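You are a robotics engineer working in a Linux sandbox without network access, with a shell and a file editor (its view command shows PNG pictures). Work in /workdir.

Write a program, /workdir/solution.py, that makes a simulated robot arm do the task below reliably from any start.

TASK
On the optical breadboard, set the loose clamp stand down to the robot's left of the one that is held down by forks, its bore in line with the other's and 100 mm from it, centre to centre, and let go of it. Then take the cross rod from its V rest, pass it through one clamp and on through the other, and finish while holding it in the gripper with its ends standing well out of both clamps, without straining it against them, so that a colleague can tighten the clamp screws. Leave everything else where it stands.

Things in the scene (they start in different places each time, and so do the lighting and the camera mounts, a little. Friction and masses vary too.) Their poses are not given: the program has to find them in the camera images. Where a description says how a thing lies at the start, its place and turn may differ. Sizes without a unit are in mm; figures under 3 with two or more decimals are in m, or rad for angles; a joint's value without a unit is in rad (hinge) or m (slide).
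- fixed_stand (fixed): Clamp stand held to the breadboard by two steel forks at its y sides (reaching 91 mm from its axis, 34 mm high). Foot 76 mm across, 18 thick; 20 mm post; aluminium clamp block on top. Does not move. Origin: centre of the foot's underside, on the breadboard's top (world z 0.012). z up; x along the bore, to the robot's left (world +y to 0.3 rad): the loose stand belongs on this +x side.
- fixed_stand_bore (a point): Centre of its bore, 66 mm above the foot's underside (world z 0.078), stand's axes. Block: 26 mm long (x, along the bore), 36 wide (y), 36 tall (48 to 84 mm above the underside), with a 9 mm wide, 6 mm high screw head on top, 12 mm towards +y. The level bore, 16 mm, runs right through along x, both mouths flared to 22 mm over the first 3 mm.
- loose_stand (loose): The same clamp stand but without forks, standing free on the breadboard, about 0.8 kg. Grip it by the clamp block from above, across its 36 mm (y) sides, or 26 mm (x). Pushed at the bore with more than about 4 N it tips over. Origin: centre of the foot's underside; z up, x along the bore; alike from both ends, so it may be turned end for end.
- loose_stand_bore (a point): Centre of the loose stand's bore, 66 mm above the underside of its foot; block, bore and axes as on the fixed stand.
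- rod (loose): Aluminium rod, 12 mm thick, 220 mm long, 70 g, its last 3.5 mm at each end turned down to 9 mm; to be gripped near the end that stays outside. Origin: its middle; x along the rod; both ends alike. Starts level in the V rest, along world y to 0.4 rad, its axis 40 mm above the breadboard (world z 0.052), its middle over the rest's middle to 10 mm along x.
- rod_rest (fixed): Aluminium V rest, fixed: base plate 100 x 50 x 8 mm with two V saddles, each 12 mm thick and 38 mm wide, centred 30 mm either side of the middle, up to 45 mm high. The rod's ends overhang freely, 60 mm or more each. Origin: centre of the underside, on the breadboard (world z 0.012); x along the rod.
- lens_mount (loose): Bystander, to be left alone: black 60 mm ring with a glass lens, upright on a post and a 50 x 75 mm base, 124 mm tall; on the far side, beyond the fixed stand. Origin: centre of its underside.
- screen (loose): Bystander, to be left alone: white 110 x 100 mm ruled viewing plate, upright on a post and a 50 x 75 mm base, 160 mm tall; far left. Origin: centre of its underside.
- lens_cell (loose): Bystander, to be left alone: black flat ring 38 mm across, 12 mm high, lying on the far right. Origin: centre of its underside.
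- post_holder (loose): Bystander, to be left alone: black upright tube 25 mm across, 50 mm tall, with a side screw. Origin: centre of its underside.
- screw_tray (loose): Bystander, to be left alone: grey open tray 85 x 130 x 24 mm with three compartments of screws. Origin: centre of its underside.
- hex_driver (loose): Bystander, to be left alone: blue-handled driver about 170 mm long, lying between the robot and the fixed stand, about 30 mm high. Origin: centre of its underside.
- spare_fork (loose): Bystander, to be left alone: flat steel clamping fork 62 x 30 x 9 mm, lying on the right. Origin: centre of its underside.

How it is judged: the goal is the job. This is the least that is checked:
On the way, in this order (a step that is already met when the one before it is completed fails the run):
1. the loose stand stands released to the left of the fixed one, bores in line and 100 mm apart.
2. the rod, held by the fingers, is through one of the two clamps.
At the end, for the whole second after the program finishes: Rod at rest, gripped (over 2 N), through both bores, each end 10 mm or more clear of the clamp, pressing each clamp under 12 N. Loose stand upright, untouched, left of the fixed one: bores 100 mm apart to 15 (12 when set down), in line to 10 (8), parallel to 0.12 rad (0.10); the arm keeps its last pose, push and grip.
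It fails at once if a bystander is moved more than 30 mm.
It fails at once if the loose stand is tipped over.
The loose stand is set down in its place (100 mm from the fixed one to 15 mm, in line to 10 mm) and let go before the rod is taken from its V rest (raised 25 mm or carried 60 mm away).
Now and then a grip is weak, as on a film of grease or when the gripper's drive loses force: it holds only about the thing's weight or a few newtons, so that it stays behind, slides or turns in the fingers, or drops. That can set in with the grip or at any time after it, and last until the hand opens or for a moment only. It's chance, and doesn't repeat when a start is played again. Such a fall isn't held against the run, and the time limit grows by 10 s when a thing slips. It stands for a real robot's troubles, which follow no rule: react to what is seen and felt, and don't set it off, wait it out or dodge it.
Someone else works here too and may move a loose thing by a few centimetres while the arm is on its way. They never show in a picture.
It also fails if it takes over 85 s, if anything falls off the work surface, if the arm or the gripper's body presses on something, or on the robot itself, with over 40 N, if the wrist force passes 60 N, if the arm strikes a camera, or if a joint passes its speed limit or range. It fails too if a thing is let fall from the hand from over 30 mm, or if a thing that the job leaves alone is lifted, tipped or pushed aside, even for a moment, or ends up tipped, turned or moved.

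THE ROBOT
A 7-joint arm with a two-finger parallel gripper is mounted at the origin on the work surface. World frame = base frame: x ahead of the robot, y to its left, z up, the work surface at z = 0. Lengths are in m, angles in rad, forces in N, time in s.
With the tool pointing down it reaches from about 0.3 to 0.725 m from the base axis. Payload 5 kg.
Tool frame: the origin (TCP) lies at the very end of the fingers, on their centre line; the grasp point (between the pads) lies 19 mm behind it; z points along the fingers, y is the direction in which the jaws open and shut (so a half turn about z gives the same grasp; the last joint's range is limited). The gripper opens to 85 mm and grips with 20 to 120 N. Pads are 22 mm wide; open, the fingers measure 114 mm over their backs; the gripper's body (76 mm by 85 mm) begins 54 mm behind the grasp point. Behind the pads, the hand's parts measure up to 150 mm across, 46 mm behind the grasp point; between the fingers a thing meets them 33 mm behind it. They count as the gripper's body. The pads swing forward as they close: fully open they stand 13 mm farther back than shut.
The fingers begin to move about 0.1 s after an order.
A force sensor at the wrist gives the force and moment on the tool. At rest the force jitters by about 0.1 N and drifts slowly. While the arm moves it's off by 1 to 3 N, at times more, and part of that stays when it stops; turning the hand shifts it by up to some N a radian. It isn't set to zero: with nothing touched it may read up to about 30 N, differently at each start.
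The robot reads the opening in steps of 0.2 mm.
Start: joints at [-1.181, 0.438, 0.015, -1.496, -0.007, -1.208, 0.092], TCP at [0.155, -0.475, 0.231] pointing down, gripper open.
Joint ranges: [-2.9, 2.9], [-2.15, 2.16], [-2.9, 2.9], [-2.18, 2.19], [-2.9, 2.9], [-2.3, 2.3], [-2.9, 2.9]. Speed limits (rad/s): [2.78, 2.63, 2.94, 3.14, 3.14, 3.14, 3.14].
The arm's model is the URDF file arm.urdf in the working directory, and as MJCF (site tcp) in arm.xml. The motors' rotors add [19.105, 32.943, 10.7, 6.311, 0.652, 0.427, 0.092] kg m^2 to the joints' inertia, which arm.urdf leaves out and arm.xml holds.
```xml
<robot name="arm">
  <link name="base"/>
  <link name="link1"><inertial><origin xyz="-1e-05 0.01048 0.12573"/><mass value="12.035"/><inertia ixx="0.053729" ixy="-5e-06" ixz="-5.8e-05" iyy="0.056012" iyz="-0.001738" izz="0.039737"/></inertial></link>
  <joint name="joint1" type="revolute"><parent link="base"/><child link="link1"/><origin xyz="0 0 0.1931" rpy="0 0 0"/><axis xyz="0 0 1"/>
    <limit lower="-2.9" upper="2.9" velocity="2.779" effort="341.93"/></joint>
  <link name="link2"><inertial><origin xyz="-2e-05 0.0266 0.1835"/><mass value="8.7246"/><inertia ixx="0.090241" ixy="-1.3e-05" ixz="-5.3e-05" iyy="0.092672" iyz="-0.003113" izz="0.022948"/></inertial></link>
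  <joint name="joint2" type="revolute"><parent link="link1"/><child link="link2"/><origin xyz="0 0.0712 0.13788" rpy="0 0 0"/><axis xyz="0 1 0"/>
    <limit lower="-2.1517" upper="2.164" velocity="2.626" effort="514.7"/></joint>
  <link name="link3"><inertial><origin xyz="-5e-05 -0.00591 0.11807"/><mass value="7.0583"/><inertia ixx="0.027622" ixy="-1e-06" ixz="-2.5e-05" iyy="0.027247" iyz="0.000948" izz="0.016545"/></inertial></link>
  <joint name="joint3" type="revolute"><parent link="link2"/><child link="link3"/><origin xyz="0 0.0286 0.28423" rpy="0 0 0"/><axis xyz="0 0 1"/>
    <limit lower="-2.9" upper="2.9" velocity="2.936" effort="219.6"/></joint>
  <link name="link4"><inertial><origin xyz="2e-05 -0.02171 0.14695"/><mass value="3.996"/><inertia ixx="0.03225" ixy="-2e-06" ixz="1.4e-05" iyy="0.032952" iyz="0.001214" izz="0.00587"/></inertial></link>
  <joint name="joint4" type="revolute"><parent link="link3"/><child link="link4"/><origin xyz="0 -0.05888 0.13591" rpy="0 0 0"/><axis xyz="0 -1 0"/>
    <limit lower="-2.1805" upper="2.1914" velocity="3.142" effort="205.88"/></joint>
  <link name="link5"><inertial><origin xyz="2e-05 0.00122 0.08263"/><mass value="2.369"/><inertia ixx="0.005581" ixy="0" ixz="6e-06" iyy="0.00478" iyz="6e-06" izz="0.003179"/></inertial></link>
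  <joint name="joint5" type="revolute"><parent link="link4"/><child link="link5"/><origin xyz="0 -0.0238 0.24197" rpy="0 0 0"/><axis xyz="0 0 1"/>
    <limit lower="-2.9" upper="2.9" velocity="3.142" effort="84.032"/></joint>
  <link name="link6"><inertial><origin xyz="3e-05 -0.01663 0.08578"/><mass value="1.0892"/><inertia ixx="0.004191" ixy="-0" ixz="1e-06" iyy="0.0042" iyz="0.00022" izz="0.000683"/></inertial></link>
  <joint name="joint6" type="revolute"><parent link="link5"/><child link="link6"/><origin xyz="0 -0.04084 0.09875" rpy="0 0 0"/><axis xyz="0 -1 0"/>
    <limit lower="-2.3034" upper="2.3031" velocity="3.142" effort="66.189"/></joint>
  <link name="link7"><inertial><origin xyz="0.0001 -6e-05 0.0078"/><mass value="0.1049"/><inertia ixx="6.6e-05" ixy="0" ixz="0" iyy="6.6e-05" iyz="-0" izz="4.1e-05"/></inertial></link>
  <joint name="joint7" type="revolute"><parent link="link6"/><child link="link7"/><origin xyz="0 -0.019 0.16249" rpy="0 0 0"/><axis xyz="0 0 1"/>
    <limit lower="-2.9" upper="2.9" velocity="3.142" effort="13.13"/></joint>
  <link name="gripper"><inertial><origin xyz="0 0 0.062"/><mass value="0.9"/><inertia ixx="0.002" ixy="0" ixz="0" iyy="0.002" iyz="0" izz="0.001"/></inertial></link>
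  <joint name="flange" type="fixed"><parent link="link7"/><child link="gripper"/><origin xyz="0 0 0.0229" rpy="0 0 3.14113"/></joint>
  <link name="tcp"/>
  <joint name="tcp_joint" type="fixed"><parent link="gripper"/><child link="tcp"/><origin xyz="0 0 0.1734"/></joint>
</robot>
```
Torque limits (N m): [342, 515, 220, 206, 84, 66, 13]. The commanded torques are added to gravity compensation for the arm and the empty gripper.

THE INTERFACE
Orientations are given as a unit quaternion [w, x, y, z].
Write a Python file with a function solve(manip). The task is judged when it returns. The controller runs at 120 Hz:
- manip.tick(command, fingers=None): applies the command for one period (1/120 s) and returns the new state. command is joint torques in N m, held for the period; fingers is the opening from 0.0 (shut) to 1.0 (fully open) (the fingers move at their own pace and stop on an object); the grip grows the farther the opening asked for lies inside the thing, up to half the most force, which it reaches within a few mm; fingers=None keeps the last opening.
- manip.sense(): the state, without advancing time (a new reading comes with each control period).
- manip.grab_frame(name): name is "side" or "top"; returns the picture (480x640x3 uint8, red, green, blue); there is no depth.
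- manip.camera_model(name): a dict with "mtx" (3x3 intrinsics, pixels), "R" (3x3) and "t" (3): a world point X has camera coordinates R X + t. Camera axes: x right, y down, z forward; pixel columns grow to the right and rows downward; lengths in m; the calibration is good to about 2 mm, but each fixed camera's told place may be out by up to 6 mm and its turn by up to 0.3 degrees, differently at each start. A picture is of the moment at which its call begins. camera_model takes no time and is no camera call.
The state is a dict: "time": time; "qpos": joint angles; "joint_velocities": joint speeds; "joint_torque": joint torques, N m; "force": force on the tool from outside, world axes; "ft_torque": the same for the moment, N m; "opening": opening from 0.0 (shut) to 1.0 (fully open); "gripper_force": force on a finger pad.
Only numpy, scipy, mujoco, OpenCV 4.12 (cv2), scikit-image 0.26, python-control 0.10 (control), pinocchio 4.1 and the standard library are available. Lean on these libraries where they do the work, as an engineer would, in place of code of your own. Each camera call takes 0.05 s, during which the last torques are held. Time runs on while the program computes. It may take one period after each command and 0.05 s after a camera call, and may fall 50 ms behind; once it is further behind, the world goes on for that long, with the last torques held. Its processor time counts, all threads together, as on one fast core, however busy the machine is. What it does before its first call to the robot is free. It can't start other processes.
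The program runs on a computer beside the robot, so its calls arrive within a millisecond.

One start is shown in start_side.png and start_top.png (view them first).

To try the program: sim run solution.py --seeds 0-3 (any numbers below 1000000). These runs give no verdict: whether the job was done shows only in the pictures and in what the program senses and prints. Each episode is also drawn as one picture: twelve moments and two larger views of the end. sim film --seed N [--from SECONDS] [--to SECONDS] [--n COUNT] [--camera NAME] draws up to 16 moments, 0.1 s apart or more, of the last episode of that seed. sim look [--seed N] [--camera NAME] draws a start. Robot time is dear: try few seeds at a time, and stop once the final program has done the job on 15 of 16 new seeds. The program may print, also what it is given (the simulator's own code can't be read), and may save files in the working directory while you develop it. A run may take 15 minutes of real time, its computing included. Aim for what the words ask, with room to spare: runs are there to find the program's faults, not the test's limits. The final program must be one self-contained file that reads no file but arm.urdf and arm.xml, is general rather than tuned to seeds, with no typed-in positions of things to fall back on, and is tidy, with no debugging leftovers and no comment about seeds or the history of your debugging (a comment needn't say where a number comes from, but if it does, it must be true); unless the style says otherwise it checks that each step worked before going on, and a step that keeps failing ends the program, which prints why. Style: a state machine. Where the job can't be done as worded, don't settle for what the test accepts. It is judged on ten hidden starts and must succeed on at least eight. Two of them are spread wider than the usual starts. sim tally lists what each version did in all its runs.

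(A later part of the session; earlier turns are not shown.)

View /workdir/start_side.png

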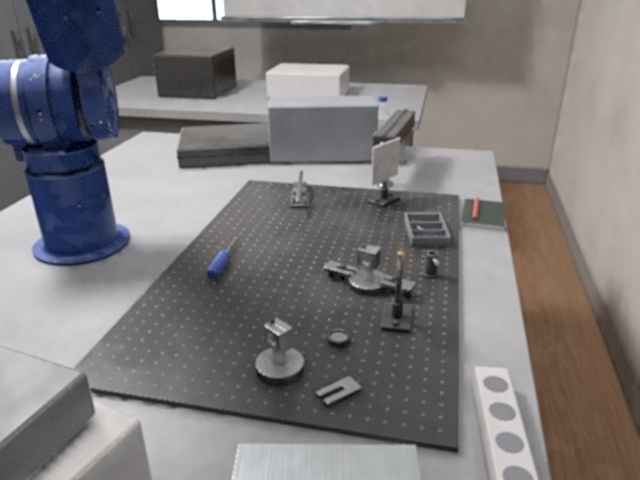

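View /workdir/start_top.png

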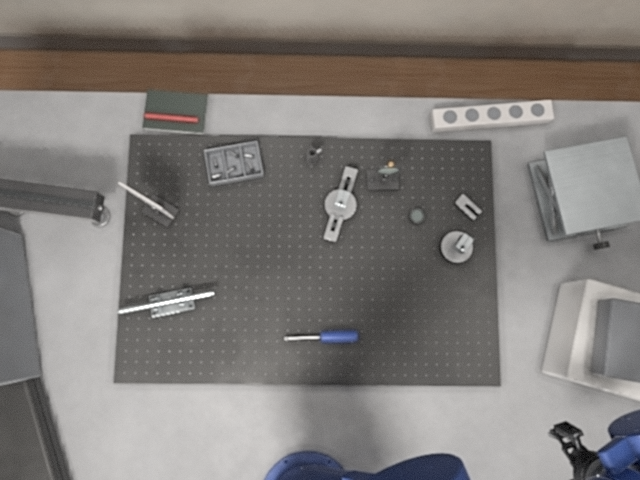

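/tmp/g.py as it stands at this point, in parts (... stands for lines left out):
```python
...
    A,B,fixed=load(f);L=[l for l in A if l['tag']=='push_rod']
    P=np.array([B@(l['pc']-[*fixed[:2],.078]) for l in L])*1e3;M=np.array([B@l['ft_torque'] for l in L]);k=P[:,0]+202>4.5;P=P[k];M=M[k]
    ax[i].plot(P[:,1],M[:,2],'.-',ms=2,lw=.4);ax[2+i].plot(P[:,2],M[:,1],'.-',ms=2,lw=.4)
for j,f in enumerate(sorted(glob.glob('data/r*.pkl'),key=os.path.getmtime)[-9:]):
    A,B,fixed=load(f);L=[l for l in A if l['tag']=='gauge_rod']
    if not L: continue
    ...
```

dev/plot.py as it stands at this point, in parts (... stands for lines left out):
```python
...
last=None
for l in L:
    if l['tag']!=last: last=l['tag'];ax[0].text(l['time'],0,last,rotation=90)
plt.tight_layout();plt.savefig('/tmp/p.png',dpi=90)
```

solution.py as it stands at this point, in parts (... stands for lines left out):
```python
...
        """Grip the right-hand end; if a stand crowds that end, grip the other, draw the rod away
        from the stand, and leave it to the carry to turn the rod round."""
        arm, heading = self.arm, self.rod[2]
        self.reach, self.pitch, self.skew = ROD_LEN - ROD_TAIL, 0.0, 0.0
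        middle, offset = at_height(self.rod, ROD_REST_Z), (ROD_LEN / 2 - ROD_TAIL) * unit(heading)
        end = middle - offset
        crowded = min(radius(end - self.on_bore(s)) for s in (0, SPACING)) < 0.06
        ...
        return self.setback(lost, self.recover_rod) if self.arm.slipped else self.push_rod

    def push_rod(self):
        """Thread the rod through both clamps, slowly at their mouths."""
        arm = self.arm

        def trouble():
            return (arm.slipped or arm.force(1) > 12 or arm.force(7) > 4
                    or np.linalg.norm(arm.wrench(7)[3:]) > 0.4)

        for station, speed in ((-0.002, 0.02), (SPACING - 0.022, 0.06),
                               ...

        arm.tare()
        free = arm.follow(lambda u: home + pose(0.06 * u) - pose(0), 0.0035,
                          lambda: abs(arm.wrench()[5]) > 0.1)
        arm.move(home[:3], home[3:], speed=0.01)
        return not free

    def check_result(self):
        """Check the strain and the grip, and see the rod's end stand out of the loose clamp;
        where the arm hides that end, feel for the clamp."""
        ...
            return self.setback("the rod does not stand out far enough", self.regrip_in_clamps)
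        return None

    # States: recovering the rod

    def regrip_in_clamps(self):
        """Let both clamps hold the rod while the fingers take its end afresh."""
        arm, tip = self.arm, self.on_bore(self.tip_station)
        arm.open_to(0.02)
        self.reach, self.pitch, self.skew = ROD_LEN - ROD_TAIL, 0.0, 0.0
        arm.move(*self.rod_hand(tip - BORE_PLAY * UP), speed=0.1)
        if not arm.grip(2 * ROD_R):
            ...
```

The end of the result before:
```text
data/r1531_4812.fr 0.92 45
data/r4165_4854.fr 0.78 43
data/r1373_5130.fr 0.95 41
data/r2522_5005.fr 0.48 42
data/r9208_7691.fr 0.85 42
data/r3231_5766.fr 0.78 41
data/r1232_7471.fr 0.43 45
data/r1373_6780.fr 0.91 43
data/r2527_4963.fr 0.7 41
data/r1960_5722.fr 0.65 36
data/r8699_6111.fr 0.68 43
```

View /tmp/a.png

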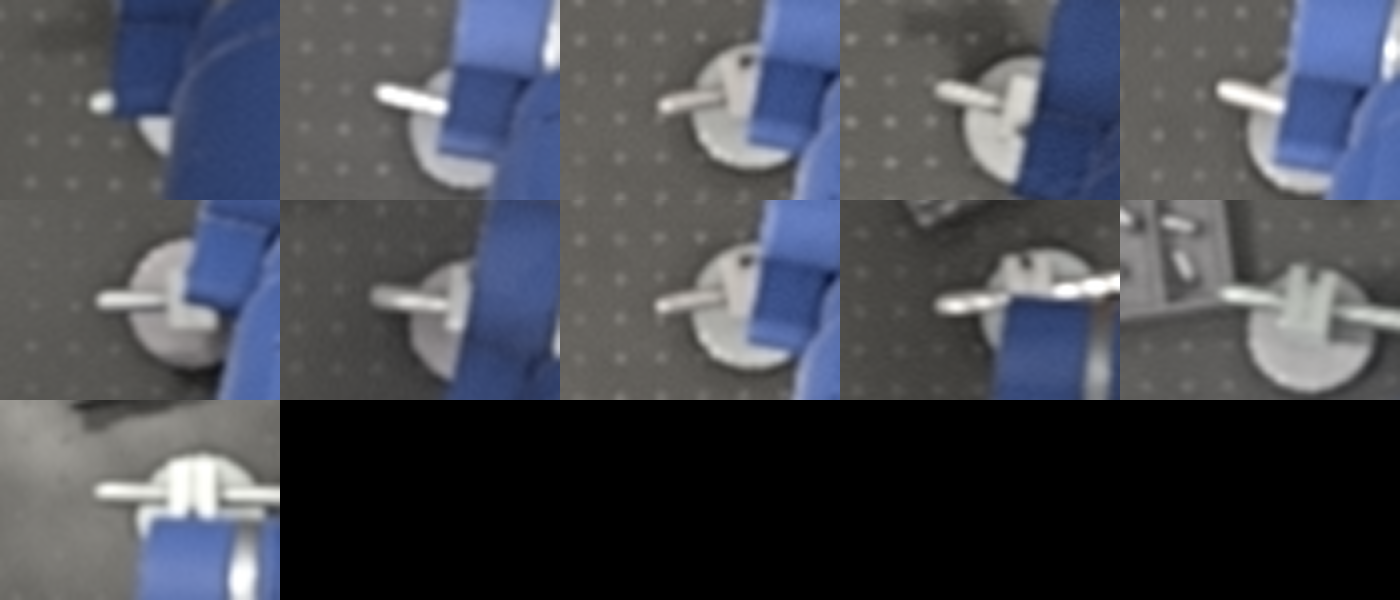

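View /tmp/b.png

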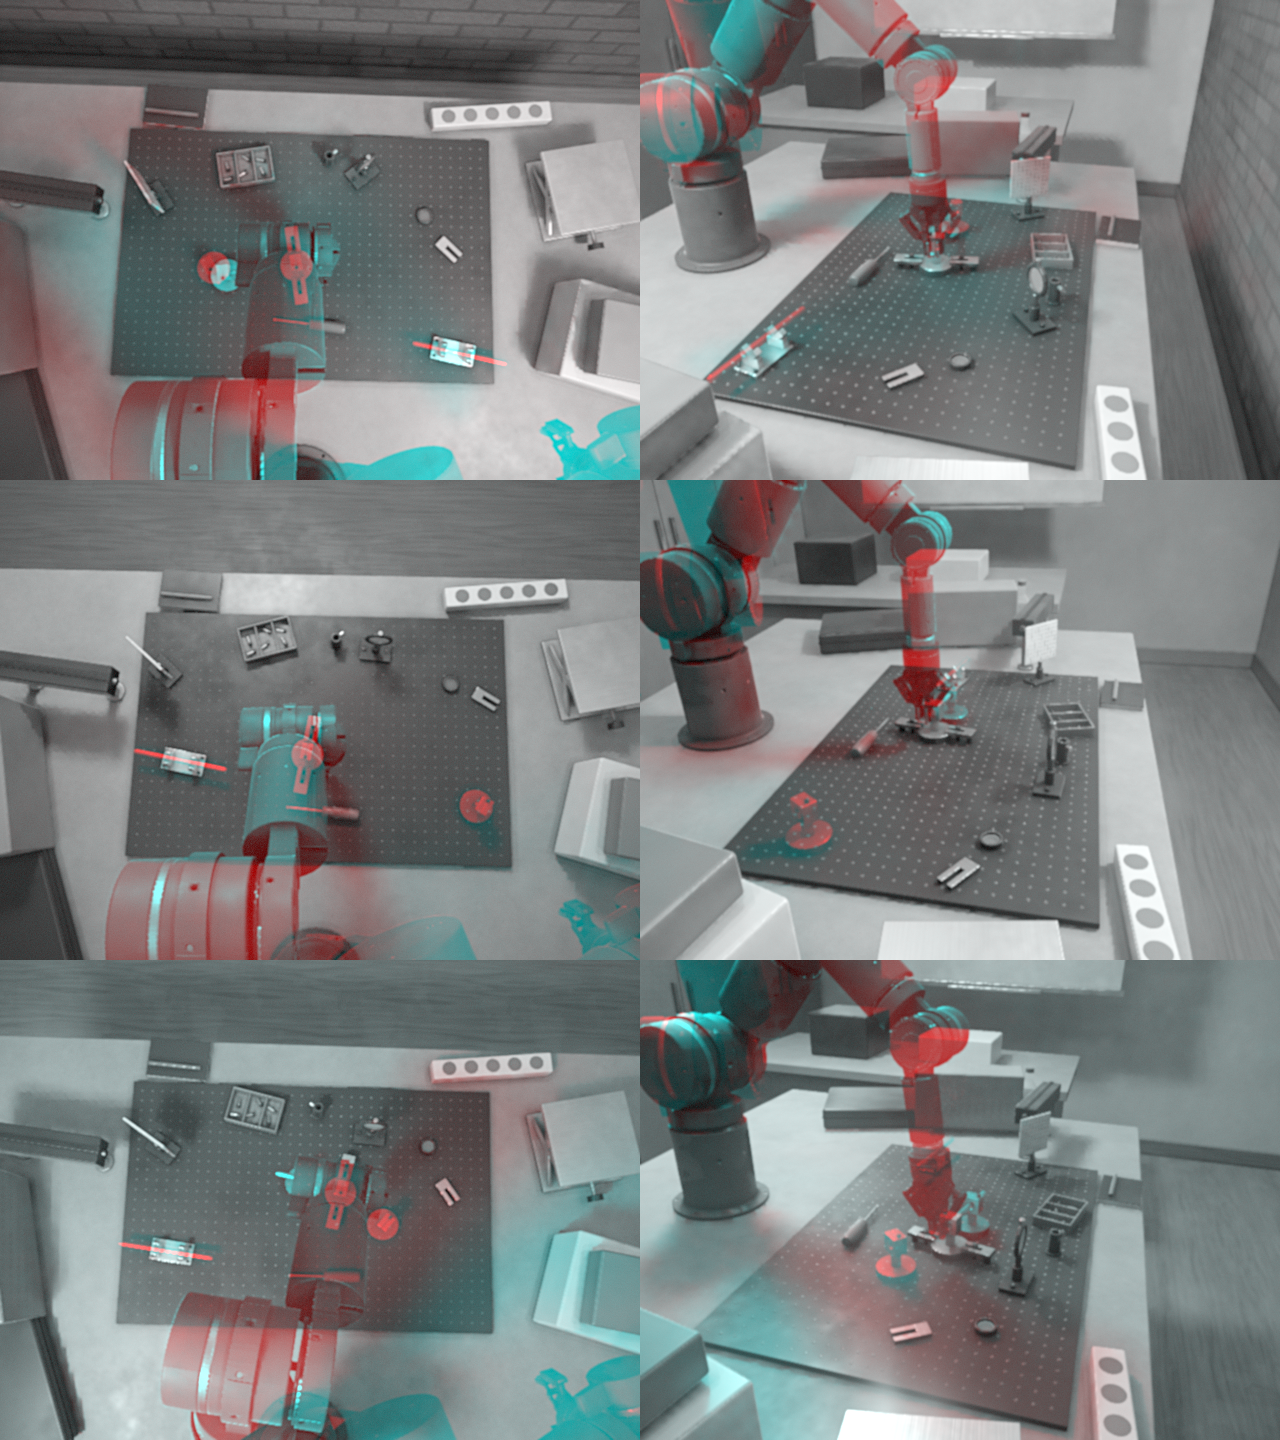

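```bash
cd /workdir; cat > /tmp/h.py <<'E'
import pickle,numpy as np,glob,os,matplotlib;matplotlib.use('Agg');import matplotlib.pyplot as plt
from scipy.ndimage import median_filter as mf
fig,ax=plt.subplots(4,1,figsize=(18,16))
for f in sorted(glob.glob('data/r*.pkl'),key=os.path.getmtime)[8:]:
    A=pickle.load(open(f,'rb'));fixed=pickle.load(open(f[:-3]+'fr','rb'))[3];al=np.array([np.cos(fixed[2]),np.sin(fixed[2]),0]);B=np.array([al,np.cross([0,0,1],al),[0,0,1]])
    L=[l for l in A if l['tag']=='push_rod'][-620:]
    if len(L)<600: continue
    W=mf(np.array([np.r_[l['force'],l['ft_torque']]-l['zero'] for l in L]),(15,1));s=np.array([(l['pc'][:2]-fixed[:2])@al[:2]+.202 for l in L])*1e3
    F=W[:,:3]@B.T;M=W[:,3:]@B.T;k=dict(c='r',lw=2) if '1531_5058' in f else dict(lw=.5)
    for a,y in zip(ax,(F[:,0],F[:,2],M[:,1],M[:,2])): a.plot(s,y,**k);a.grid(True)
ax[0].set_ylim(-4,2);ax[2].set_ylim(-.2,.5)
plt.tight_layout();plt.savefig('/tmp/p.png',dpi=85)
E
python /tmp/h.py
```

View /tmp/p.png

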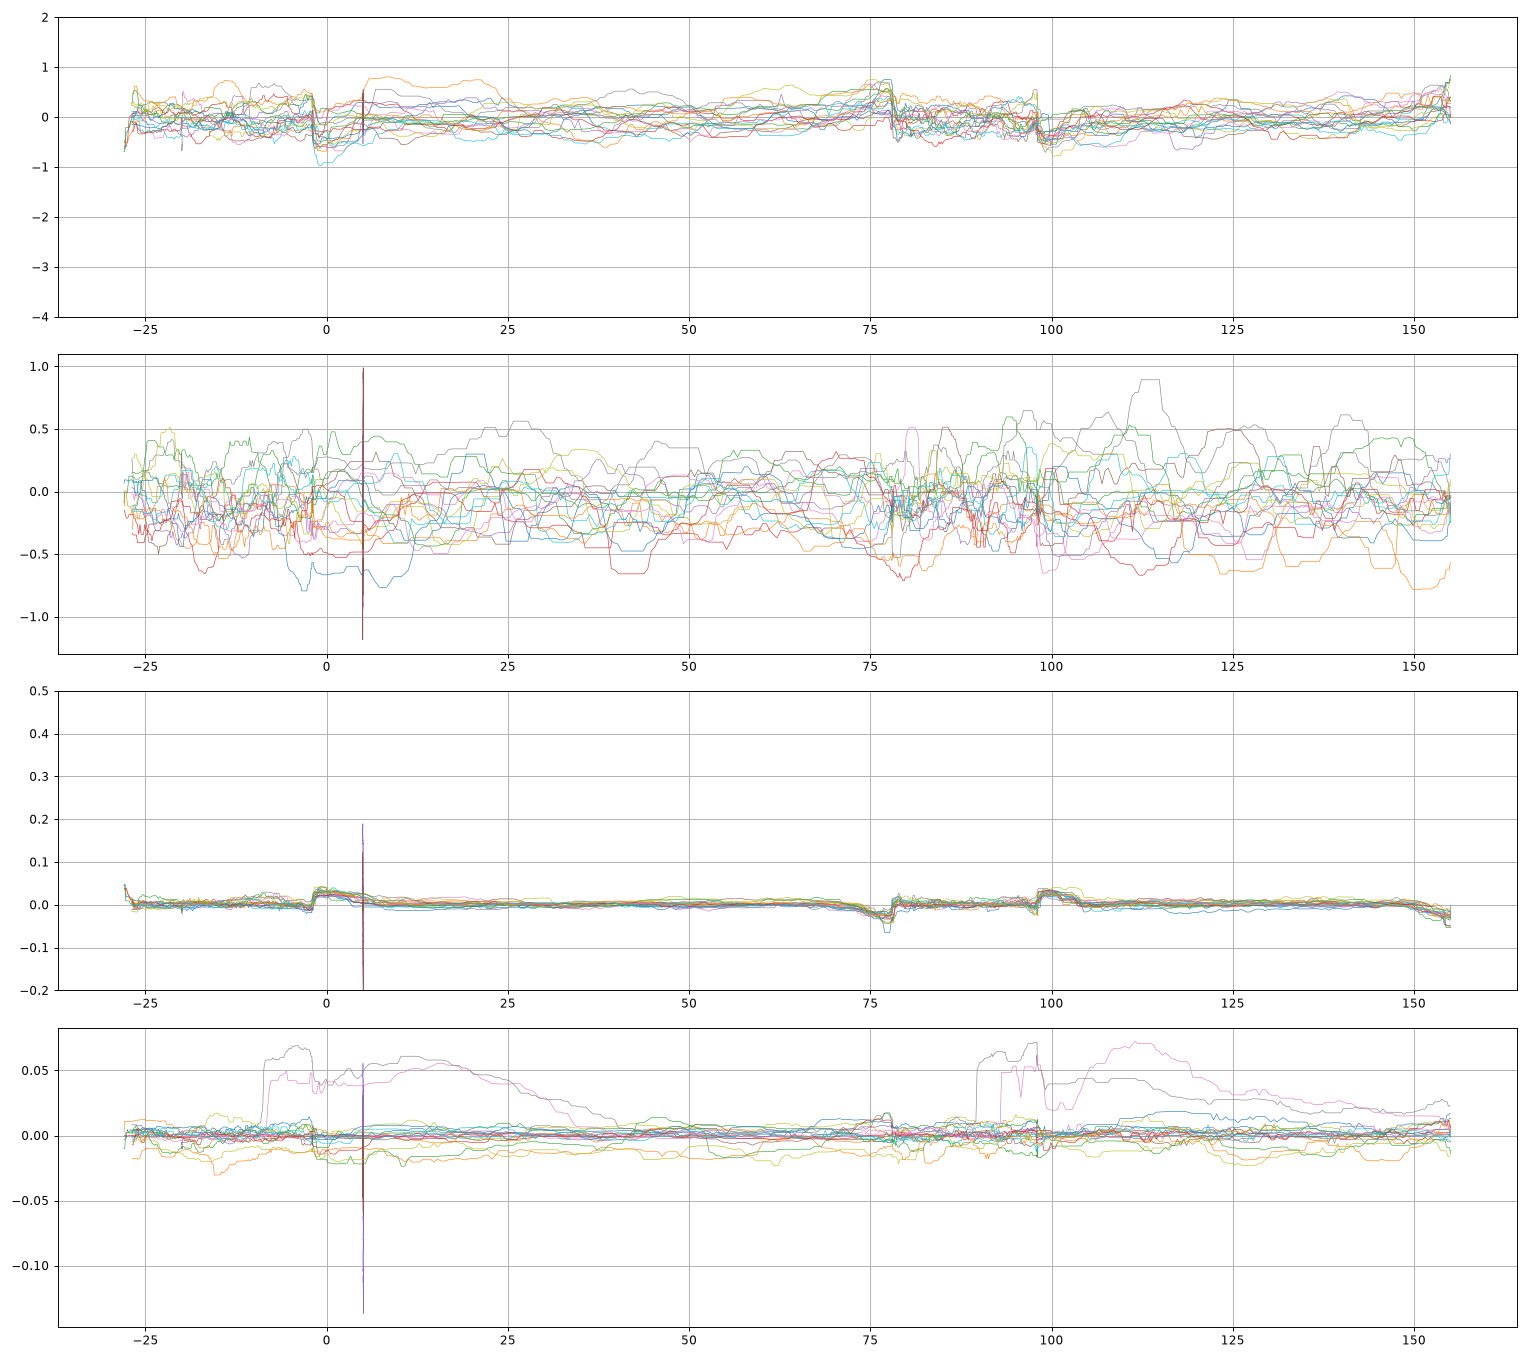

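```bash
cd /workdir; python - <<'E'
import pickle,numpy as np
from scipy.ndimage import median_filter as mf
np.set_printoptions(precision=2,suppress=True)
f='data/r1531_5058.pkl'
A=pickle.load(open(f,'rb'));fixed=pickle.load(open(f[:-3]+'fr','rb'))[3];al=np.array([np.cos(fixed[2]),np.sin(fixed[2]),0]);B=np.array([al,np.cross([0,0,1],al),[0,0,1]])
L=[l for l in A if l['tag'] in('w','check_result')]
W=mf(np.array([np.r_[l['force'],l['ft_torque']]-l['zero'] for l in L]),(7,1))
for k in range(200,len(L),16): l=L[k];print(l['tag'],round(((l['pc'][:2]-fixed[:2])@al[:2]+.202)*1e3),B@W[k,:3],B@W[k,3:],round(l['gripper_force'],1))
E
```

```text
w 11 [-0.27  0.03  0.71] [ 0.    0.   -0.01] 58.5
w 19 [-0.77  0.05 -0.15] [-0.01  0.01 -0.  ] 58.5
w 27 [-0.37 -0.07  0.46] [-0. -0. -0.] 58.5
w 35 [-0.74 -0.07  0.08] [ 0.    0.01 -0.01] 58.5
w 43 [-0.52 -0.11  1.05] [-0.02 -0.05 -0.02] 1.2
w 51 [-0.57 -0.26  0.48] [-0.02 -0.06 -0.01] 1.1
w 59 [-1.01 -0.06  0.69] [-0.02 -0.06 -0.01] 1.1
w 67 [-0.69 -0.03  0.98] [-0.02 -0.06 -0.02] 1.1
w 75 [-0.03 -0.06  0.74] [-0.02 -0.08 -0.01] 1.1
w 78 [-0.41  0.09  0.56] [-0.   -0.07 -0.01] 1.1
w 80 [-0.68 -0.02  0.67] [-0.02 -0.06 -0.01] 1.1
w 83 [-0.78  0.06  0.57] [-0.02 -0.05 -0.01] 1.1
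w 85 [-0.65  0.25  0.74] [-0.02 -0.05 -0.01] 1.1
w 88 [-0.55  0.34  0.85] [-0.02 -0.06 -0.01] 1.1
w 91 [-2.36 -0.03  0.59] [-0.02  0.3  -0.04] 1.1
w 93 [-2.18 -0.61  0.64] [-0.03  0.19 -0.04] 1.0
w 96 [-2.44 -0.16  0.87] [-0.02  0.21 -0.03] 1.0
w 98 [-1.69 -0.16  0.67] [-0.02  0.17 -0.03] 1.0
w 101 [-2.67 -0.05  0.72] [-0.01  0.3  -0.03] 1.0
w 107 [-2.51  0.1   0.66] [-0.01  0.21 -0.02] 1.0
w 114 [-1.85 -0.53  0.27] [-0.    0.21 -0.03] 1.0
w 121 [-1.87 -0.25  0.82] [-0.01  0.21 -0.03] 1.0
w 127 [-2.    0.08  0.71] [-0.01  0.22 -0.02] 1.0
w 134 [-2.03  0.21  0.75] [-0.01  0.22 -0.02] 1.0
w 141 [-2.02  0.08 -0.05] [-0.    0.21 -0.03] 1.0
w 147 [-1.89  0.18  0.41] [-0.    0.22 -0.02] 1.0
w 153 [-1.33  0.05  0.64] [-0.01  0.14 -0.02] 1.0
check_result 155 [-1.11  0.21  0.66] [-0.    0.1  -0.01] 1.0
check_result 155 [-1.14  0.29  0.51] [-0.    0.11 -0.01] 1.0
check_result 155 [-1.16  0.28  0.53] [-0.    0.11 -0.01] 1.0
check_result 155 [-1.16  0.28  0.51] [-0.01  0.1  -0.01] 1.0
check_result 155 [0.02 0.02 0.  ] [-0. -0. -0.] 1.0
check_result 155 [-0.13  0.12  0.  ] [-0.01 -0.02 -0.  ] 1.0
check_result 155 [-0.35 -0.3   0.02] [-0.01 -0.02 -0.03] 1.1
check_result 155 [-0.31 -0.25  0.07] [-0.02 -0.02 -0.04] 1.6
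check_result 155 [-0.05 -0.7   0.18] [-0.05 -0.06 -0.06] 2.3
check_result 155 [ 0.   -0.8   0.17] [-0.09 -0.04 -0.09] 3.3
check_result 155 [ 0.45 -0.86  0.05] [-0.07 -0.13 -0.06] 2.6
check_result 155 [ 0.05 -0.24  0.36] [-0.   -0.1  -0.01] 0.9
```

```bash
cd /workdir; python - <<'E'
s=open('solution.py').read()
def rep(a,b,n=1):
    global s
    assert s.count(a)==n,a
    s=s.replace(a,b)
rep('''        """Thread the rod through both clamps, slowly at their mouths."""''','''        """Thread the rod through both clamps, slowly at their mouths.  The loose stand slides at
        little more than 1 N, which shows in the moment more clearly than in the force."""''')
rep("np.linalg.norm(arm.wrench(7)[3:]) > 0.4)","np.linalg.norm(arm.wrench(9)[3:]) > 0.15)")
rep("abs(arm.wrench()[5]) > 0.1)","abs(arm.wrench(5)[5]) > 0.08)")
a=s.index("    def check_result(");b=s.index("    # States: recovering")
s=s[:a]+'''    def seen_standing_out(self):
        """Whether the top camera shows the rod's end well out of the loose clamp."""
        if self.hidden([self.on_bore(THROUGH_CLAMPS)], 0.01):
            return False
        stations = THROUGH_CLAMPS + np.arange(-0.015, 0.02, 0.0005)
        score = rod_end_score(self.look("top", 2), self.on_bore(stations[:, None]), self.along)
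        if score.max() < 0.35:
            return False
        print(f"         the rod stands {1000 * (stations[score.argmax()] - LOOSE_EXIT):.0f} mm out")
        return True

    def check_result(self):
        """Check the strain and the grip, and see the rod's end stand out of the loose clamp;
        where the camera cannot show that end, feel for the clamp."""
        arm = self.arm
        strain = np.linalg.norm(arm.settled_wrench()[:3])
        through = self.seen_standing_out() or self.felt_in_loose_clamp()
        if arm.slipped:
            return self.setback("the grip on the rod is weak", self.regrip_in_clamps)
        if not through or strain > 5:
            return self.setback("the rod does not lie freely in both clamps", self.withdraw_rod)
        print(f"         the clamps press on the rod with {strain:.1f} N")
        return None

'''+s[b:]
rep('''        print(f"         the rod stands {1000 * (stations[score.argmax()] - LOOSE_EXIT):.0f} mm out")
''','''        out = stations[score.argmax()] - LOOSE_EXIT
        print(f"         the rod is seen to stand {1000 * out:.0f} mm out of the loose clamp")
''')
rep('''print(f"         the clamps press on the rod with {strain:.1f} N")''','''print(f"         the force on the rod reads {strain:.1f} N")''')
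rep('''        """Let both clamps hold the rod while the fingers take its end afresh."""''','''        """Let both clamps hold the rod while the fingers grip it afresh."""''')
rep('''        self.reach, self.pitch, self.skew = ROD_LEN - ROD_TAIL, 0.0, 0.0
        arm.move(*self.rod_hand(tip - BORE''','''        self.pitch = self.skew = 0.0
        arm.move(*self.rod_hand(tip - BORE''')
open('solution.py','w').write(s)
import pickle,numpy as np,glob,os
from scipy.ndimage import median_filter as mf
for f in sorted(glob.glob('data/r*.pkl'),key=os.path.getmtime)[8:]:
    L=[l for l in pickle.load(open(f,'rb')) if l['tag']=='push_rod'][-600:]
    if len(L)==600: print(np.linalg.norm(mf(np.array([l['ft_torque']-l['zero'][3:] for l in L]),(9,1)),axis=1).max().round(3),end=' ')
E
echo '{"8":["push_rod",2.0,99,11.85,1],"9":["push_rod",4.4,99,11.85,0]}' > dev/fault.json
sim run dev/fault.py --seeds 8,9 | grep -v "likeness"; sed -n '/^# -* job/,$p' solution.py
```

```text
0.093 0.066 0.079 0.075 0.038 0.05 0.037 0.051 0.05 0.05 0.042 0.048 0.048 0.034 0.304 0.243 0.097 0.097 0.054 0.046 seed 8: stopped at 105.01 s: out of time (105.01 s, 1.55 s of it while the program computed)
  peaks (forces smoothed over 0.04 s; joint_speed as a share of its limit): {'wrist_N': 13.88, 'joint_speed': 0.71}; upsets: ['loose_stand was moved 16 mm at 4.4 s']
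  printed:
    FAULT push_rod 2.0 99 11.85
      0.0 s  survey
      0.2 s  touch_fixed_stand
     12.0 s  locate_stand
       seen [0.5209 0.2347 2.08  ]
       stand err [ 0.1059 -0.034   0.3393]
     13.3 s  grip_stand
     18.5 s  carry_stand
     19.6 s  set_stand_down
     22.8 s  locate_stand
       seen [0.5055 0.1248 1.74  ]
       stand err [ 0.0001 -0.0001 -0.0007]
     24.1 s  locate_rod
       seen [ 0.3253 -0.3562  1.3706]
     24.4 s  grip_rod
             the rod was not gripped firmly
     29.5 s  locate_rod
       seen [ 0.3254 -0.3557  1.371 ]
     30.8 s  grip_rod
     35.2 s  carry_rod
     36.6 s  gauge_rod
       stand err [ 0.0002 -0.0001 -0.0007]
       gauge mm None
             the rod slipped or is not where it should be
     37.6 s  recover_rod
     37.8 s  lay_rod_down
       lay from [ 0.5609 -0.1723  0.1089 -1.4009  0.0637  0.    ] to [ 0.5727 -0.2413  0.1089]
     42.3 s  locate_rod
       seen [ 0.5566 -0.1523  1.7303]
     44.5 s  pick_up_stray_rod
     50.7 s  put_rod_back
       stand err [ 0.0002 -0.0001 -0.0007]
     55.1 s  locate_rod
       seen [ 0.3255 -0.3552  1.3711]
     56.5 s  grip_rod
     60.8 s  carry_rod
     62.2 s  gauge_rod
       stand err [ 0.0002 -0.0001 -0.0007]
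       gauge mm 1.23
       gauge mm 1.64
     67.1 s  push_rod
     70.8 s  nudge_rod
     71.3 s  push_rod
     71.8 s  nudge_rod
     72.3 s  push_rod
     72.8 s  nudge_rod
     73.2 s  push_rod
     73.7 s  nudge_rod
     74.2 s  push_rod
     74.7 s  nudge_rod
             the rod is blocked
     74.7 s  withdraw_rod
     77.0 s  carry_rod
     77.7 s  gauge_rod
       stand err [ 0.0037 -0.0001 -0.0007]
       gauge mm None
             the rod slipped or is not where it should be
     79.8 s  recover_rod
     80.0 s  lay_rod_down
       lay from [ 0.5609 -0.1723  0.084  -1.3927  0.0637 -0.0014] to [ 0.5733 -0.2412  0.084 ]
     84.2 s  locate_rod
       seen [ 0.5607 -0.177   1.7404]
     86.4 s  pick_up_stray_rod
     92.7 s  put_rod_back
       stand err [ 0.0037 -0.0001 -0.0007]
     97.1 s  locate_rod
       seen [ 0.3253 -0.3562  1.3719]
     98.6 s  grip_rod
    103.1 s  carry_rod
    104.5 s  gauge_rod
       stand err [ 0.0036  0.     -0.0207]
seed 9: ran (54.76 s, 0.71 s of it while the program computed)
  peaks (forces smoothed over 0.04 s; joint_speed as a share of its limit): {'wrist_N': 11.51, 'joint_speed': 0.71}; upsets: ['loose_stand was moved 22 mm at 13.9 s']
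  printed:
    FAULT push_rod 4.4 99 11.85
      0.0 s  survey
      0.2 s  touch_fixed_stand
     12.2 s  locate_stand
       seen [0.5176 0.3565 3.94  ]
       stand err [ 0.3246  0.0377 -0.9349]
     13.0 s  grip_stand
             the loose stand seems to have moved
     14.8 s  locate_stand
       seen [0.4987 0.3457 3.94  ]
       stand err [ 0.3171  0.0581 -0.9349]
     16.4 s  grip_stand
     21.3 s  carry_stand
     22.9 s  set_stand_down
     26.2 s  locate_stand
       seen [0.6074 0.0419 4.86  ]
       stand err [-0.0004 -0.     -0.0149]
     27.7 s  locate_rod
       seen [ 0.4241 -0.2576  1.2186]
     27.9 s  grip_rod
             the rod was not gripped firmly
     33.5 s  locate_rod
       seen [ 0.4242 -0.2576  1.2193]
     34.9 s  grip_rod
     39.3 s  carry_rod
     40.4 s  gauge_rod
       stand err [-0.0004  0.     -0.0149]
       gauge mm 1.78
       gauge mm 0.64
     45.3 s  push_rod
             the grip on the rod is weak
     50.0 s  regrip_in_clamps
     51.9 s  push_rod
     52.7 s  check_result
             the rod is seen to stand 41 mm out of the loose clamp
             the force on the rod reads 0.1 N
    Done: the rod is held through both clamps.
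    data/r1373_6186 fc [18.8565 41.614  20.     12.5505  4.4687  5.3481  0.9135]
seed 8 drawn, picture: /workdir/pics/film_79_8.png
seed 9 drawn, picture: /workdir/pics/film_79_9.png
2 run
# ------------------------------------------------------------------------------------- job

def hand_angles(heading, sense, lean, pitch=0.0):
    """Hand angles for a rod with that heading, pointing along (sense +1) or against the tool's x.
    The hand is rolled about the rod, with its top towards the base for a negative lean."""
    yaw = heading - (sense < 0) * np.pi
    return np.array([yaw, np.sign(np.sin(yaw)) * lean, sense * pitch])


def lean_for(places, upright_to):
    """The lean that keeps the wrist within reach, and bent, with the hand at each of the places."""
    near, far = min(map(radius, places)), max(map(radius, places))
    if near < 0.385:
        return min((0.385 - near) / 0.33, 0.35)
    return -np.clip((far - upright_to) / 0.25, 0.0, min((near - 0.385) / 0.6, 0.45))


class Job:
    """The state machine.  Each state is a method that returns the next state, None at the end.

    survey > touch_fixed_stand > locate_stand > grip_stand > carry_stand > set_stand_down >
    locate_stand > locate_rod > grip_rod > carry_rod > gauge_rod > push_rod > check_result.
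    slide_stand_in is for tight places and nudge_rod for a rod that catches; the other states
    get the rod back into a sound grip after a slip.
    """

    WORKSPACE = (0.5, 0.0), (0.3, 0.52)     # centre and half sizes of the area searched
    TRIES = 4

    def __init__(self, manip):
        self.manip = manip
        self.arm = Arm(manip)
        self.shift = np.zeros(3)            # takes out the error in the top camera's place
        self.setbacks = Counter()
        self.fixed = self.stand = self.rod = self.v_rest = None
        self.first_view = self.clutter = self.side_before = None
        # The rod in the hand: its direction along the tool's x (+1 or -1), how far its tip
        # is from the pads, and the hand's pitch and extra yaw that make up for its sag and skew.
        self.sense, self.reach, self.pitch, self.skew = 1, ROD_LEN - ROD_TAIL, 0.0, 0.0
        self.nudges = []

    def run(self):
        state = self.survey
        try:
            while state is not None:
                print(f"{self.arm.state['time']:5.1f} s  {state.__name__}")
                state = state()
            print("Done: the rod is held through both clamps.")
        except GiveUp as reason:
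            print(f"Stopped in {state.__name__}: {reason}.")
        self.arm.send(np.zeros(7))

    def setback(self, why, state):
        """Go on with the given state unless the same trouble keeps coming back."""
        self.setbacks[why] += 1
        if self.setbacks[why] >= self.TRIES:
            raise GiveUp(f"{why}, {self.TRIES} times")
        print(f"         {why}")
        return state

    # Geometry

    @property
    def along(self):
        return unit(self.fixed[2])

    @property
    def across(self):
        return unit(self.fixed[2] + np.pi / 2)

    def on_bore(self, station, z=BORE_Z):
        """The point of the bore line that far to the left of the fixed stand."""
        return at_height(self.fixed, z) + station * self.along

    @property
    def tip_station(self):
        return (self.arm.pose[:3] - self.on_bore(0)) @ self.along + self.reach

    @property
    def lean(self):
        """For the whole way along the bore line; it starts early, to clear the lens mount."""
        return lean_for([self.on_bore(station) for station in np.linspace(-0.23, -0.04, 5)], 0.58)

    def rod_hand(self, tip, turn=0.0):
        """TCP position and hand angles that hold the rod along the bores, its tip at a point."""
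        heading = self.fixed[2] + turn
        angles = hand_angles(heading + self.skew, self.sense, self.lean, self.pitch)
        tool_z = self.arm.rotation(np.r_[tip, angles])[:, 2]
        return tip - self.reach * unit(heading) + ROD_DEPTH * tool_z, angles

    def aim(self, across, up):
        """From now on turn the hand so that the rod's tip lies that much farther across and up."""
        self.pitch -= up / (self.reach * np.cos(self.lean))
        self.skew += (across + up * np.tan(self.lean)) / self.reach

    def stand_in_place(self, slack):
        offset = at_height(self.stand, BORE_Z) - self.on_bore(SPACING)
        errors = offset @ self.along, offset @ self.across, wrap_half(self.stand[2] - self.fixed[2])
        return np.all(np.abs(errors) < slack * np.array([0.005, 0.0015, 0.08]))

    def in_v_rest(self, rod):
        along, across, _ = at_height(rod - self.v_rest, 0) @ rot_z(self.v_rest[2])
        return (abs(along) < 0.03 and abs(across) < 0.003
                and abs(wrap_half(rod[2] - self.v_rest[2])) < 0.03)

    def clearance(self, points):
        """Room round a 2-D array of points: the surveyed clutter and the two stands' feet."""
        feet = [np.linalg.norm(points[..., :2] - stand[:2], axis=-1) - FOOT_R
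                for stand in (self.fixed, self.stand)]
        return np.min([self.clutter.clearance(points - self.shift), *feet], axis=0)

    def room_for_stand(self, points):
        """For the loose stand at the points: the gap between its foot and the fixtures, and the
        distance from its axis to the rod in the V rest."""
        fixtures = np.min([box_distance(points, self.fixed, (0, 0)) - FOOT_R,
                           box_distance(points, self.fixed, (FORK_HALF, FORK_REACH)),
                           box_distance(points, self.v_rest, REST_PLATE)], axis=0)
        rod = box_distance(points, self.v_rest, (ROD_LEN / 2 - 0.003, 0)) - ROD_R
        return fixtures - FOOT_R, rod

    def way_under_rod(self):
        """Where to lower the loose stand so that it can slide in under the overhanging rod."""
        goal = self.on_bore(SPACING)
        moves = np.vstack([CIRCLE * length for length in np.arange(0.01, 0.11, 0.005)])
        foot, rod = self.room_for_stand(goal + np.linspace(moves, 0, 20, axis=1))
        tightest = np.min([foot, rod - POST_R], axis=0).clip(None, 0.008)
        score = (3 * tightest.mean(axis=1) + 3 * tightest.min(axis=1)
                 + np.minimum(rod[:, 0] - FOOT_R, 0.008) - 0.05 * np.linalg.norm(moves, axis=1)
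                 + 0.2 * np.minimum(self.clutter.clearance(goal + moves[None] - self.shift)[0],
                                    FOOT_R + 0.005))
        return goal + moves[score.argmax()]

    # Looking

    def look(self, camera, frames=1):
        self.arm.rest()
        rgb = np.mean([self.manip.grab_frame(camera) for _ in range(frames)], 0, np.float32)
        shift = self.shift if camera == "top" else np.zeros(3)
        return View(rgb, self.manip.camera_model(camera), shift)

    def hidden(self, points, margin, turn=0.0):
        """Whether the arm hides from the top camera anything within the margin of the points."""
        model = self.manip.camera_model("top")
        rings = np.vstack([point + margin * CIRCLE[::10] for point in points])
        return self.arm.hides(-np.array(model["R"]).T @ model["t"], rings, turn)

    def swing_aside(self, to_bearing):
        arm = self.arm
        place = np.clip(radius(arm.pose), 0.40, 0.52) * unit(to_bearing)
        arm.rise(TRAVEL_Z)
        arm.swing(at_height(place, TRAVEL_Z), [arm.pose[3] + to_bearing - bearing(arm.pose), 0, 0])

    def look_for(self, finder, points, margin):
        """Swing just far enough aside to look at the points where a thing should be; if it is
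        not there, far enough to search everywhere."""
        arm = self.arm
        if points:
            arm.rise(TRAVEL_Z)
            arm.rest()
            turns = sorted([0.0, *(np.linspace(-1.3, 1.3, 27) - bearing(arm.pose))], key=abs)
            turn = next((t for t in turns if not self.hidden(points, margin, t)), 0.0)
            if turn:
                self.swing_aside(bearing(arm.pose) + turn)
            pose = finder(self.look("top", 2), False)
            if pose is not None:
                return pose
        self.swing_aside(np.copysign(1.3, arm.pose[1]))
        return finder(self.look("top", 2), True)

    # States: finding things

    def survey(self):
        view = self.first_view = self.look("top", 3)
        self.clutter = Clutter(view, *self.WORKSPACE)
        self.fixed = find_fixed_stand(view, *self.WORKSPACE)
        if self.fixed is not None:
            self.stand = find_loose_stand(view, *self.WORKSPACE, self.fixed)
        self.rod = find_rod(view, *self.WORKSPACE, ROD_REST_Z,
                            np.pi / 2 + np.arange(-0.8, 0.81, 0.04), 0.75)
        for name, pose in (("fixed stand", self.fixed), ("loose stand", self.stand),
                           ("rod", self.rod)):
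            if pose is None:
                self.swing_aside(-np.copysign(1.3, self.arm.pose[1]))
                return self.setback(f"the {name} is not to be seen", self.survey)
        self.v_rest = self.rod.copy()
        foot_room, rod_room = self.room_for_stand(self.on_bore(SPACING))
        if foot_room < -0.01 or rod_room < POST_R:
            raise GiveUp("the V rest or its rod takes up the place meant for the loose stand")
        return self.touch_fixed_stand

    def feel_block(self, axis, width, fine):
        """Middle of the fixed block along an axis, felt with the pads, which stand round it."""
        arm = self.arm

        def touch(direction, speed):
            return arm.creep(direction, arm.opening - width + 0.002, speed,
                             lambda: arm.state["gripper_force"] > 1 or arm.force(1) > 7)

        start = arm.pose[:3]
        arm.tare()
        found = touch(axis, 0.025)
        if found is None:
            return None
        middle = start + ((found - start) @ axis - (arm.opening - width) / 2) * axis
        if fine:
            arm.move(middle)
            arm.open_to(width + 0.005)
            sides = [touch(s * axis, 0.008) for s in (1, -1)]
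            if (any(side is None for side in sides)
                    or abs((sides[0] - sides[1]) @ axis - (arm.opening - width)) > 0.001):
                return None
            middle += ((np.mean(sides, axis=0) - middle) @ axis) * axis
        return middle

    def touch_fixed_stand(self):
        """Feel where the fixed stand really is, and correct the camera by the difference."""
        arm, centre = self.arm, at_height(self.fixed, BLOCK_GRIP_Z)
        arm.rise(HOVER_Z)
        for axis, width, fine in ((self.along, BLOCK_LEN, False), (self.across, BLOCK_WIDTH, True)):
            arm.gap = width + 0.042
            arm.swing(at_height(centre, HOVER_Z if fine else APPROACH_Z),
                      [arm.yaw_for(bearing(axis) + np.pi / 2, centre), 0, 0])
            arm.tare()
            if not arm.move(centre, speed=0.15, stop=lambda: arm.force() > 8):
                return self.setback("the fingers met the fixed stand", self.touch_fixed_stand)
            centre = self.feel_block(axis, width, fine)
< truncated lines 345-462 >
... 0.025)
        if self.rod is None:
            return self.setback("the rod is not to be seen", self.locate_rod)
        return self.grip_rod if self.in_v_rest(self.rod) else self.pick_up_stray_rod

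    def rod_trouble(self):
        return self.arm.slipped or self.arm.force() > 14

    def rod_sits_firmly(self):
        """Press the gripped rod lightly into its V rest: in a poor grip it just seesaws."""
        arm = self.arm
        felt = arm.creep(-UP, 0.003, 0.006, lambda: arm.slipped or arm.wrench()[2] > 3)
        return felt is not None and not arm.slipped

    def choose_sense(self, end, heading, lean):
        """The half turn of the hand that keeps the wrist in range from the V rest to the clamps."""
        arm = self.arm
        stops = [(end, heading, lean),
                 *((self.on_bore(station), self.fixed[2], self.lean) for station in (-0.23, -0.04))]
        twist = {s: max(arm.wrist_twist(place, hand_angles(h, s, roll)) for place, h, roll in stops)
                 for s in (1, -1)}
        usable = [s for s in twist if twist[s] < Arm.WRIST_TURN] or [min(twist, key=twist.get)]
        return min(usable, key=lambda s: abs(hand_angles(heading, s, 0)[0] - arm.pose[3]))

    def grip_rod(self):
        """Grip the right-hand end; if a stand crowds that end, grip the other, draw the rod away
        from the stand, and leave it to the carry to turn the rod round."""
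        arm, heading = self.arm, self.rod[2]
        self.reach, self.pitch, self.skew = ROD_LEN - ROD_TAIL, 0.0, 0.0
        middle, offset = at_height(self.rod, ROD_REST_Z), (ROD_LEN / 2 - ROD_TAIL) * unit(heading)
        end = middle - offset
        crowded = min(radius(end - self.on_bore(s)) for s in (0, SPACING)) < 0.06
        if crowded:
            end, heading = middle + offset, heading + np.pi
        lean = lean_for([end], 0.68)
        arm.rest()
        self.sense = self.choose_sense(end, heading, lean)
        angles = hand_angles(heading, self.sense, lean)
        target = end + ROD_DEPTH * arm.rotation(np.r_[end, angles])[:, 2]
        arm.gap = 0.036
        arm.swing(at_height(target, APPROACH_Z), angles)
        arm.tare()
        if not arm.move(target, speed=0.18, stop=lambda: arm.force() > 6):
            return self.setback("the fingers met something at the rod", self.locate_rod)
        if not (arm.grip(2 * ROD_R) and self.rod_sits_firmly()):
            arm.open_to(0.036)
            return self.setback("the rod was not gripped firmly", self.locate_rod)
        clear = target + 0.001 * UP - crowded * 0.03 * unit(heading)
        if not (arm.move(clear, speed=0.1, stop=self.rod_trouble)
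                and arm.move(at_height(clear, ROD_CARRY_Z - ROD_DEPTH), speed=0.2,
                             stop=self.rod_trouble)):
            if arm.holds(2 * ROD_R):
                for point in (clear, target):
                    arm.move(point, speed=0.1, stop=lambda: arm.force() > 15)
            arm.open_to(0.036)
            return self.setback("the rod slipped as it was lifted", self.locate_rod)
        return self.carry_rod

    def carry_rod(self):
        """Bring the rod's tip over the fixed block, beside its screw."""
        tip = self.on_bore(0, ROD_CARRY_Z) - 0.004 * self.across
        if not (self.arm.rise(ROD_CARRY_Z - ROD_DEPTH, self.rod_trouble)
                and self.arm.move(*self.rod_hand(tip), stop=self.rod_trouble)):
            return self.setback("the rod slipped or caught on the way", self.recover_rod)
        return self.gauge_rod

    def lead_tip(self, *points):
        """Take the rod's tip through the points; False on a slip or a knock."""
        return all(self.arm.move(*self.rod_hand(point), speed=0.18, stop=self.rod_trouble)
                   for point in points)

    def feel_with_tip(self, direction, gap, speed):
        """Move the rod's tip onto a face that should be gap away.  Returns by how much too soon
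        it touched, or None.  The rod is springy in the pads, so the touch is put where the
        moment began to rise."""
        arm, axis, record = self.arm, np.cross(direction, self.along), []
        arm.tare()
        start = arm.position

        def bent():
            record.append(((arm.position - start) @ direction, arm.wrench(1)[3:] @ axis))
            return arm.slipped or arm.wrench(3)[3:] @ axis > 0.12

        if arm.creep(direction, gap + 0.009, speed, bent) is None or arm.slipped:
            return None
        if len(record) < 20:
            return gap
        arm.rest()
        return gap - knee(*np.array(record[-60:]).T)

    def gauge_rod(self):
        """See that the loose stand is still in place, then touch the fixed block's top and side
        with the rod's tip to learn exactly where that tip is, and line it up with the bores."""
        lost = "the rod slipped or is not where it should be"
        if not self.hidden([at_height(self.stand, FOOT_TOP)], 0.055):
            stand = find_loose_stand(self.look("top"), self.stand, (0.12, 0.12), self.fixed)
            self.stand = self.stand if stand is None else stand
        if not self.stand_in_place(1.6):
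            return self.setback("the loose stand has left its place", self.put_rod_back)
        sag = self.feel_with_tip(-UP, ROD_CARRY_Z - BLOCK_TOP - ROD_R, 0.02)
        if sag is None:
            return self.setback(lost, self.recover_rod)
        if abs(sag) > 0.008:
            return self.setback("the rod is askew in the fingers", self.put_rod_back)
        self.aim(0.0, sag)
        gap, above = 0.006, self.on_bore(0, BLOCK_TOP + ROD_R + 0.01)
        aside = (BLOCK_WIDTH / 2 + ROD_R + gap) * self.across
        if not self.lead_tip(above - 0.004 * self.across, above + aside, self.on_bore(0) + aside):
            return self.setback(lost, self.recover_rod)
        skew = self.feel_with_tip(-self.across, gap, 0.012)
        if skew is None or abs(skew) > 0.005:
            return self.setback(lost, self.recover_rod)
        self.aim(skew, 0.0)
        before = self.on_bore(BEFORE_CLAMPS)
        if not self.lead_tip(self.on_bore(0) + aside, before + aside, before):
            return self.setback(lost, self.recover_rod)
        self.arm.tare()
        self.nudges = list(NUDGES)
        return self.setback(lost, self.recover_rod) if self.arm.slipped else self.push_rod

    def push_rod(self):
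        """Thread the rod through both clamps, slowly at their mouths.  The loose stand slides at
        little more than 1 N, which shows in the moment more clearly than in the force."""
        arm = self.arm

        def trouble():
            return (arm.slipped or arm.force(1) > 12 or arm.force(7) > 4
                    or np.linalg.norm(arm.wrench(9)[3:]) > 0.15)

        for station, speed in ((-0.002, 0.02), (SPACING - 0.022, 0.06),
                               (SPACING - 0.002, 0.02), (THROUGH_CLAMPS, 0.05)):
            if arm.creep(self.along, station - self.tip_station, speed, trouble) is not None:
                if not arm.slipped:
                    return self.nudge_rod
                in_both = self.tip_station > SPACING - 0.004
                return self.setback("the grip on the rod is weak",
                                    self.regrip_in_clamps if in_both else self.withdraw_rod)
        return self.check_result

    def nudge_rod(self):
        """The rod has caught: back off and try with the tip a little to one side."""
        if not self.nudges:
            return self.setback("the rod is blocked", self.withdraw_rod)
        back = self.on_bore(self.tip_station - 0.005)
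        self.arm.move(*self.rod_hand(back), speed=0.04)
        self.aim(*self.nudges.pop(0))
        self.arm.move(*self.rod_hand(back), speed=0.04)
        self.arm.hold(0.1)
        return self.push_rod

    def felt_in_loose_clamp(self):
        """Swivel the rod a little about the fixed clamp: the loose one must stop it."""
        arm, home, station = self.arm, self.arm.pose, self.tip_station

        def pose(turn):
            tip = self.on_bore(0) + station * unit(self.fixed[2] + turn)
            return np.concatenate(self.rod_hand(tip, turn))

        arm.tare()
        free = arm.follow(lambda u: home + pose(0.06 * u) - pose(0), 0.0035,
                          lambda: abs(arm.wrench(5)[5]) > 0.08)
        arm.move(home[:3], home[3:], speed=0.01)
        return not free

    def seen_standing_out(self):
        """Whether the top camera shows the rod's end well out of the loose clamp."""
        if self.hidden([self.on_bore(THROUGH_CLAMPS)], 0.01):
            return False
        stations = THROUGH_CLAMPS + np.arange(-0.015, 0.02, 0.0005)
        score = rod_end_score(self.look("top", 2), self.on_bore(stations[:, None]), self.along)
        if score.max() < 0.35:
            return False
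        out = stations[score.argmax()] - LOOSE_EXIT
        print(f"         the rod is seen to stand {1000 * out:.0f} mm out of the loose clamp")
        return True

    def check_result(self):
        """Check the strain and the grip, and see the rod's end stand out of the loose clamp;
        where the camera cannot show that end, feel for the clamp."""
        arm = self.arm
        strain = np.linalg.norm(arm.settled_wrench()[:3])
        through = self.seen_standing_out() or self.felt_in_loose_clamp()
        if arm.slipped:
            return self.setback("the grip on the rod is weak", self.regrip_in_clamps)
        if not through or strain > 5:
            return self.setback("the rod does not lie freely in both clamps", self.withdraw_rod)
        print(f"         the force on the rod reads {strain:.1f} N")
        return None

    # States: recovering the rod

    def regrip_in_clamps(self):
        """Let both clamps hold the rod while the fingers grip it afresh."""
        arm, tip = self.arm, self.on_bore(self.tip_station)
        arm.open_to(0.02)
        self.pitch = self.skew = 0.0
        arm.move(*self.rod_hand(tip - BORE_PLAY * UP), speed=0.1)
        if not arm.grip(2 * ROD_R):
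            return self.setback("the rod was not gripped", self.regrip_in_clamps)
        arm.move(*self.rod_hand(tip), speed=0.02)
        arm.tare()
        return self.push_rod

    def withdraw_rod(self):
        arm = self.arm
        if arm.holds(2 * ROD_R):
            if arm.creep(-self.along, self.tip_station - BEFORE_CLAMPS, 0.06,
                         lambda: arm.force(7) > 10) is not None:
                raise GiveUp("the rod is stuck in a clamp")
        if arm.weak:
            return self.recover_rod
        arm.slipped = False
        return self.put_rod_back if self.setbacks["the rod is blocked"] > 1 else self.carry_rod

    def recover_rod(self):
        """The rod goes back to the V rest to be gripped afresh.  Unless the grip was felt to
        come back after a slip, it is not trusted to carry the rod, which is first laid down."""
        arm = self.arm
        arm.hold(0.2)
        if not arm.holds(2 * ROD_R):
            arm.open_to(0.036)
            self.rod = None
            return self.locate_rod
        return self.put_rod_back if arm.slipped and not arm.weak else self.lay_rod_down

    def free_place_for_rod(self):
        """Where to draw the hand, the rod's tip trailing, for both to be over bare breadboard."""
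        hand, forward = self.arm.pose[:3], self.sense * unit(self.arm.pose[3])
        back, aside = (grid.reshape(-1, 1) for grid in
                       np.meshgrid(np.arange(0, 0.32, 0.01), np.arange(-0.15, 0.151, 0.01)))
        moves = aside * np.cross(UP, forward) - back * forward
        places = hand + moves
        rod = places[:, None] + np.linspace(0, self.reach, 22)[:, None] * forward
        room = np.minimum(self.clearance(rod).min(axis=1),
                          self.clearance(places[:, None])[:, 0] - 0.02)
        trail = hand + 0.85 * self.reach * forward + np.linspace(0, moves, 30, axis=1)
        dragged_over = (self.clearance(trail) < 0.008).mean(axis=1) * np.linalg.norm(moves, axis=1)
        score = np.minimum(room, 0.018) - 0.02 * back[:, 0] - 0.05 * np.abs(aside[:, 0])
        score -= 0.1 * dragged_over + (np.abs(np.hypot(*places.T[:2]) - 0.53) > 0.16)
        return places[score.argmax()]

    def lay_rod_down(self):
        arm = self.arm
        arm.rest()
        place = self.free_place_for_rod()
        arm.tare()
        arm.rise(BORE_Z - ROD_DEPTH, lambda: arm.force() > 8)
        arm.move(at_height(place, arm.pose[2]), [arm.pose[3], 0, 0], 0.2, lambda: arm.force() > 8)
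        arm.tare()
        for z, speed in ((0.07, 0.08), (BOARD_Z + 0.002, 0.03)):
            arm.creep(-UP, arm.pose[2] - z, speed, lambda: arm.force(1) > 10)
        arm.open_to(0.022)
        arm.hold(0.3)
        self.rod = None
        return self.locate_rod

    def pick_up_stray_rod(self):
        """Grip a rod that lies outside the V rest, towards the end that has more room."""
        arm, missed = self.arm, "the stray rod was not gripped"
        ends = at_height(self.rod, 0) + np.outer([-0.075, 0.075], unit(self.rod[2]))
        cost = (np.abs(np.hypot(*ends.T[:2]) - 0.53) > 0.18) - self.clearance(ends[None])[0]
        end = ends[np.argsort(cost)[self.setbacks[missed] % 2]]
        yaw = arm.yaw_for(self.rod[2], end)
        self.sense = np.sign((at_height(self.rod, 0) - end) @ unit(yaw))
        self.reach = ROD_LEN / 2 + 0.075
        arm.gap = 0.034
        arm.swing(at_height(end, APPROACH_Z), [yaw, 0, 0])
        arm.tare()
        room = self.clearance(end[None, None])[0, 0]
        arm.move(at_height(end, BOARD_Z + 0.025 if room > 0.03 else BLOCK_TOP + 0.01),
                 speed=0.2, stop=lambda: arm.force() > 6)
        arm.creep(-UP, arm.pose[2], 0.02, lambda: arm.force(1) > 4)
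        arm.move(arm.pose[:3] + 0.0015 * UP)
        if not arm.grip(2 * ROD_R):
            arm.open_to(0.034)
            self.rod = None
            return self.setback(missed, self.locate_rod)
        return self.put_rod_back

    def put_rod_back(self):
        """Carry the rod high, in case it droops, and lower it into the V rest, which levels it."""
        arm = self.arm
        arm.slipped = arm.weak
        yaw = arm.yaw_for(self.v_rest[2], self.v_rest)
        place = at_height(self.v_rest, 0) - (self.reach - ROD_LEN / 2) * self.sense * unit(yaw)
        angles = hand_angles(yaw, 1, lean_for([place], 0.66))
        if not (arm.rise(TRAVEL_Z + 0.02, self.rod_trouble)
                and arm.swing(at_height(place, TRAVEL_Z + 0.02), angles, self.rod_trouble)):
            return self.setback("the rod slipped or caught on the way back", self.recover_rod)
        arm.tare()
        if arm.move(at_height(place, ROD_REST_Z), speed=0.2, stop=lambda: arm.force() > 15):
            arm.creep(-UP, 0.033, 0.02, lambda: arm.weak or arm.wrench()[2] > 2.5)
        arm.open_to(0.036)
        self.rod = self.v_rest.copy()
        return self.locate_rod if self.stand_in_place(1.6) else self.locate_stand


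def solve(manip):
    Job(manip).run()
```

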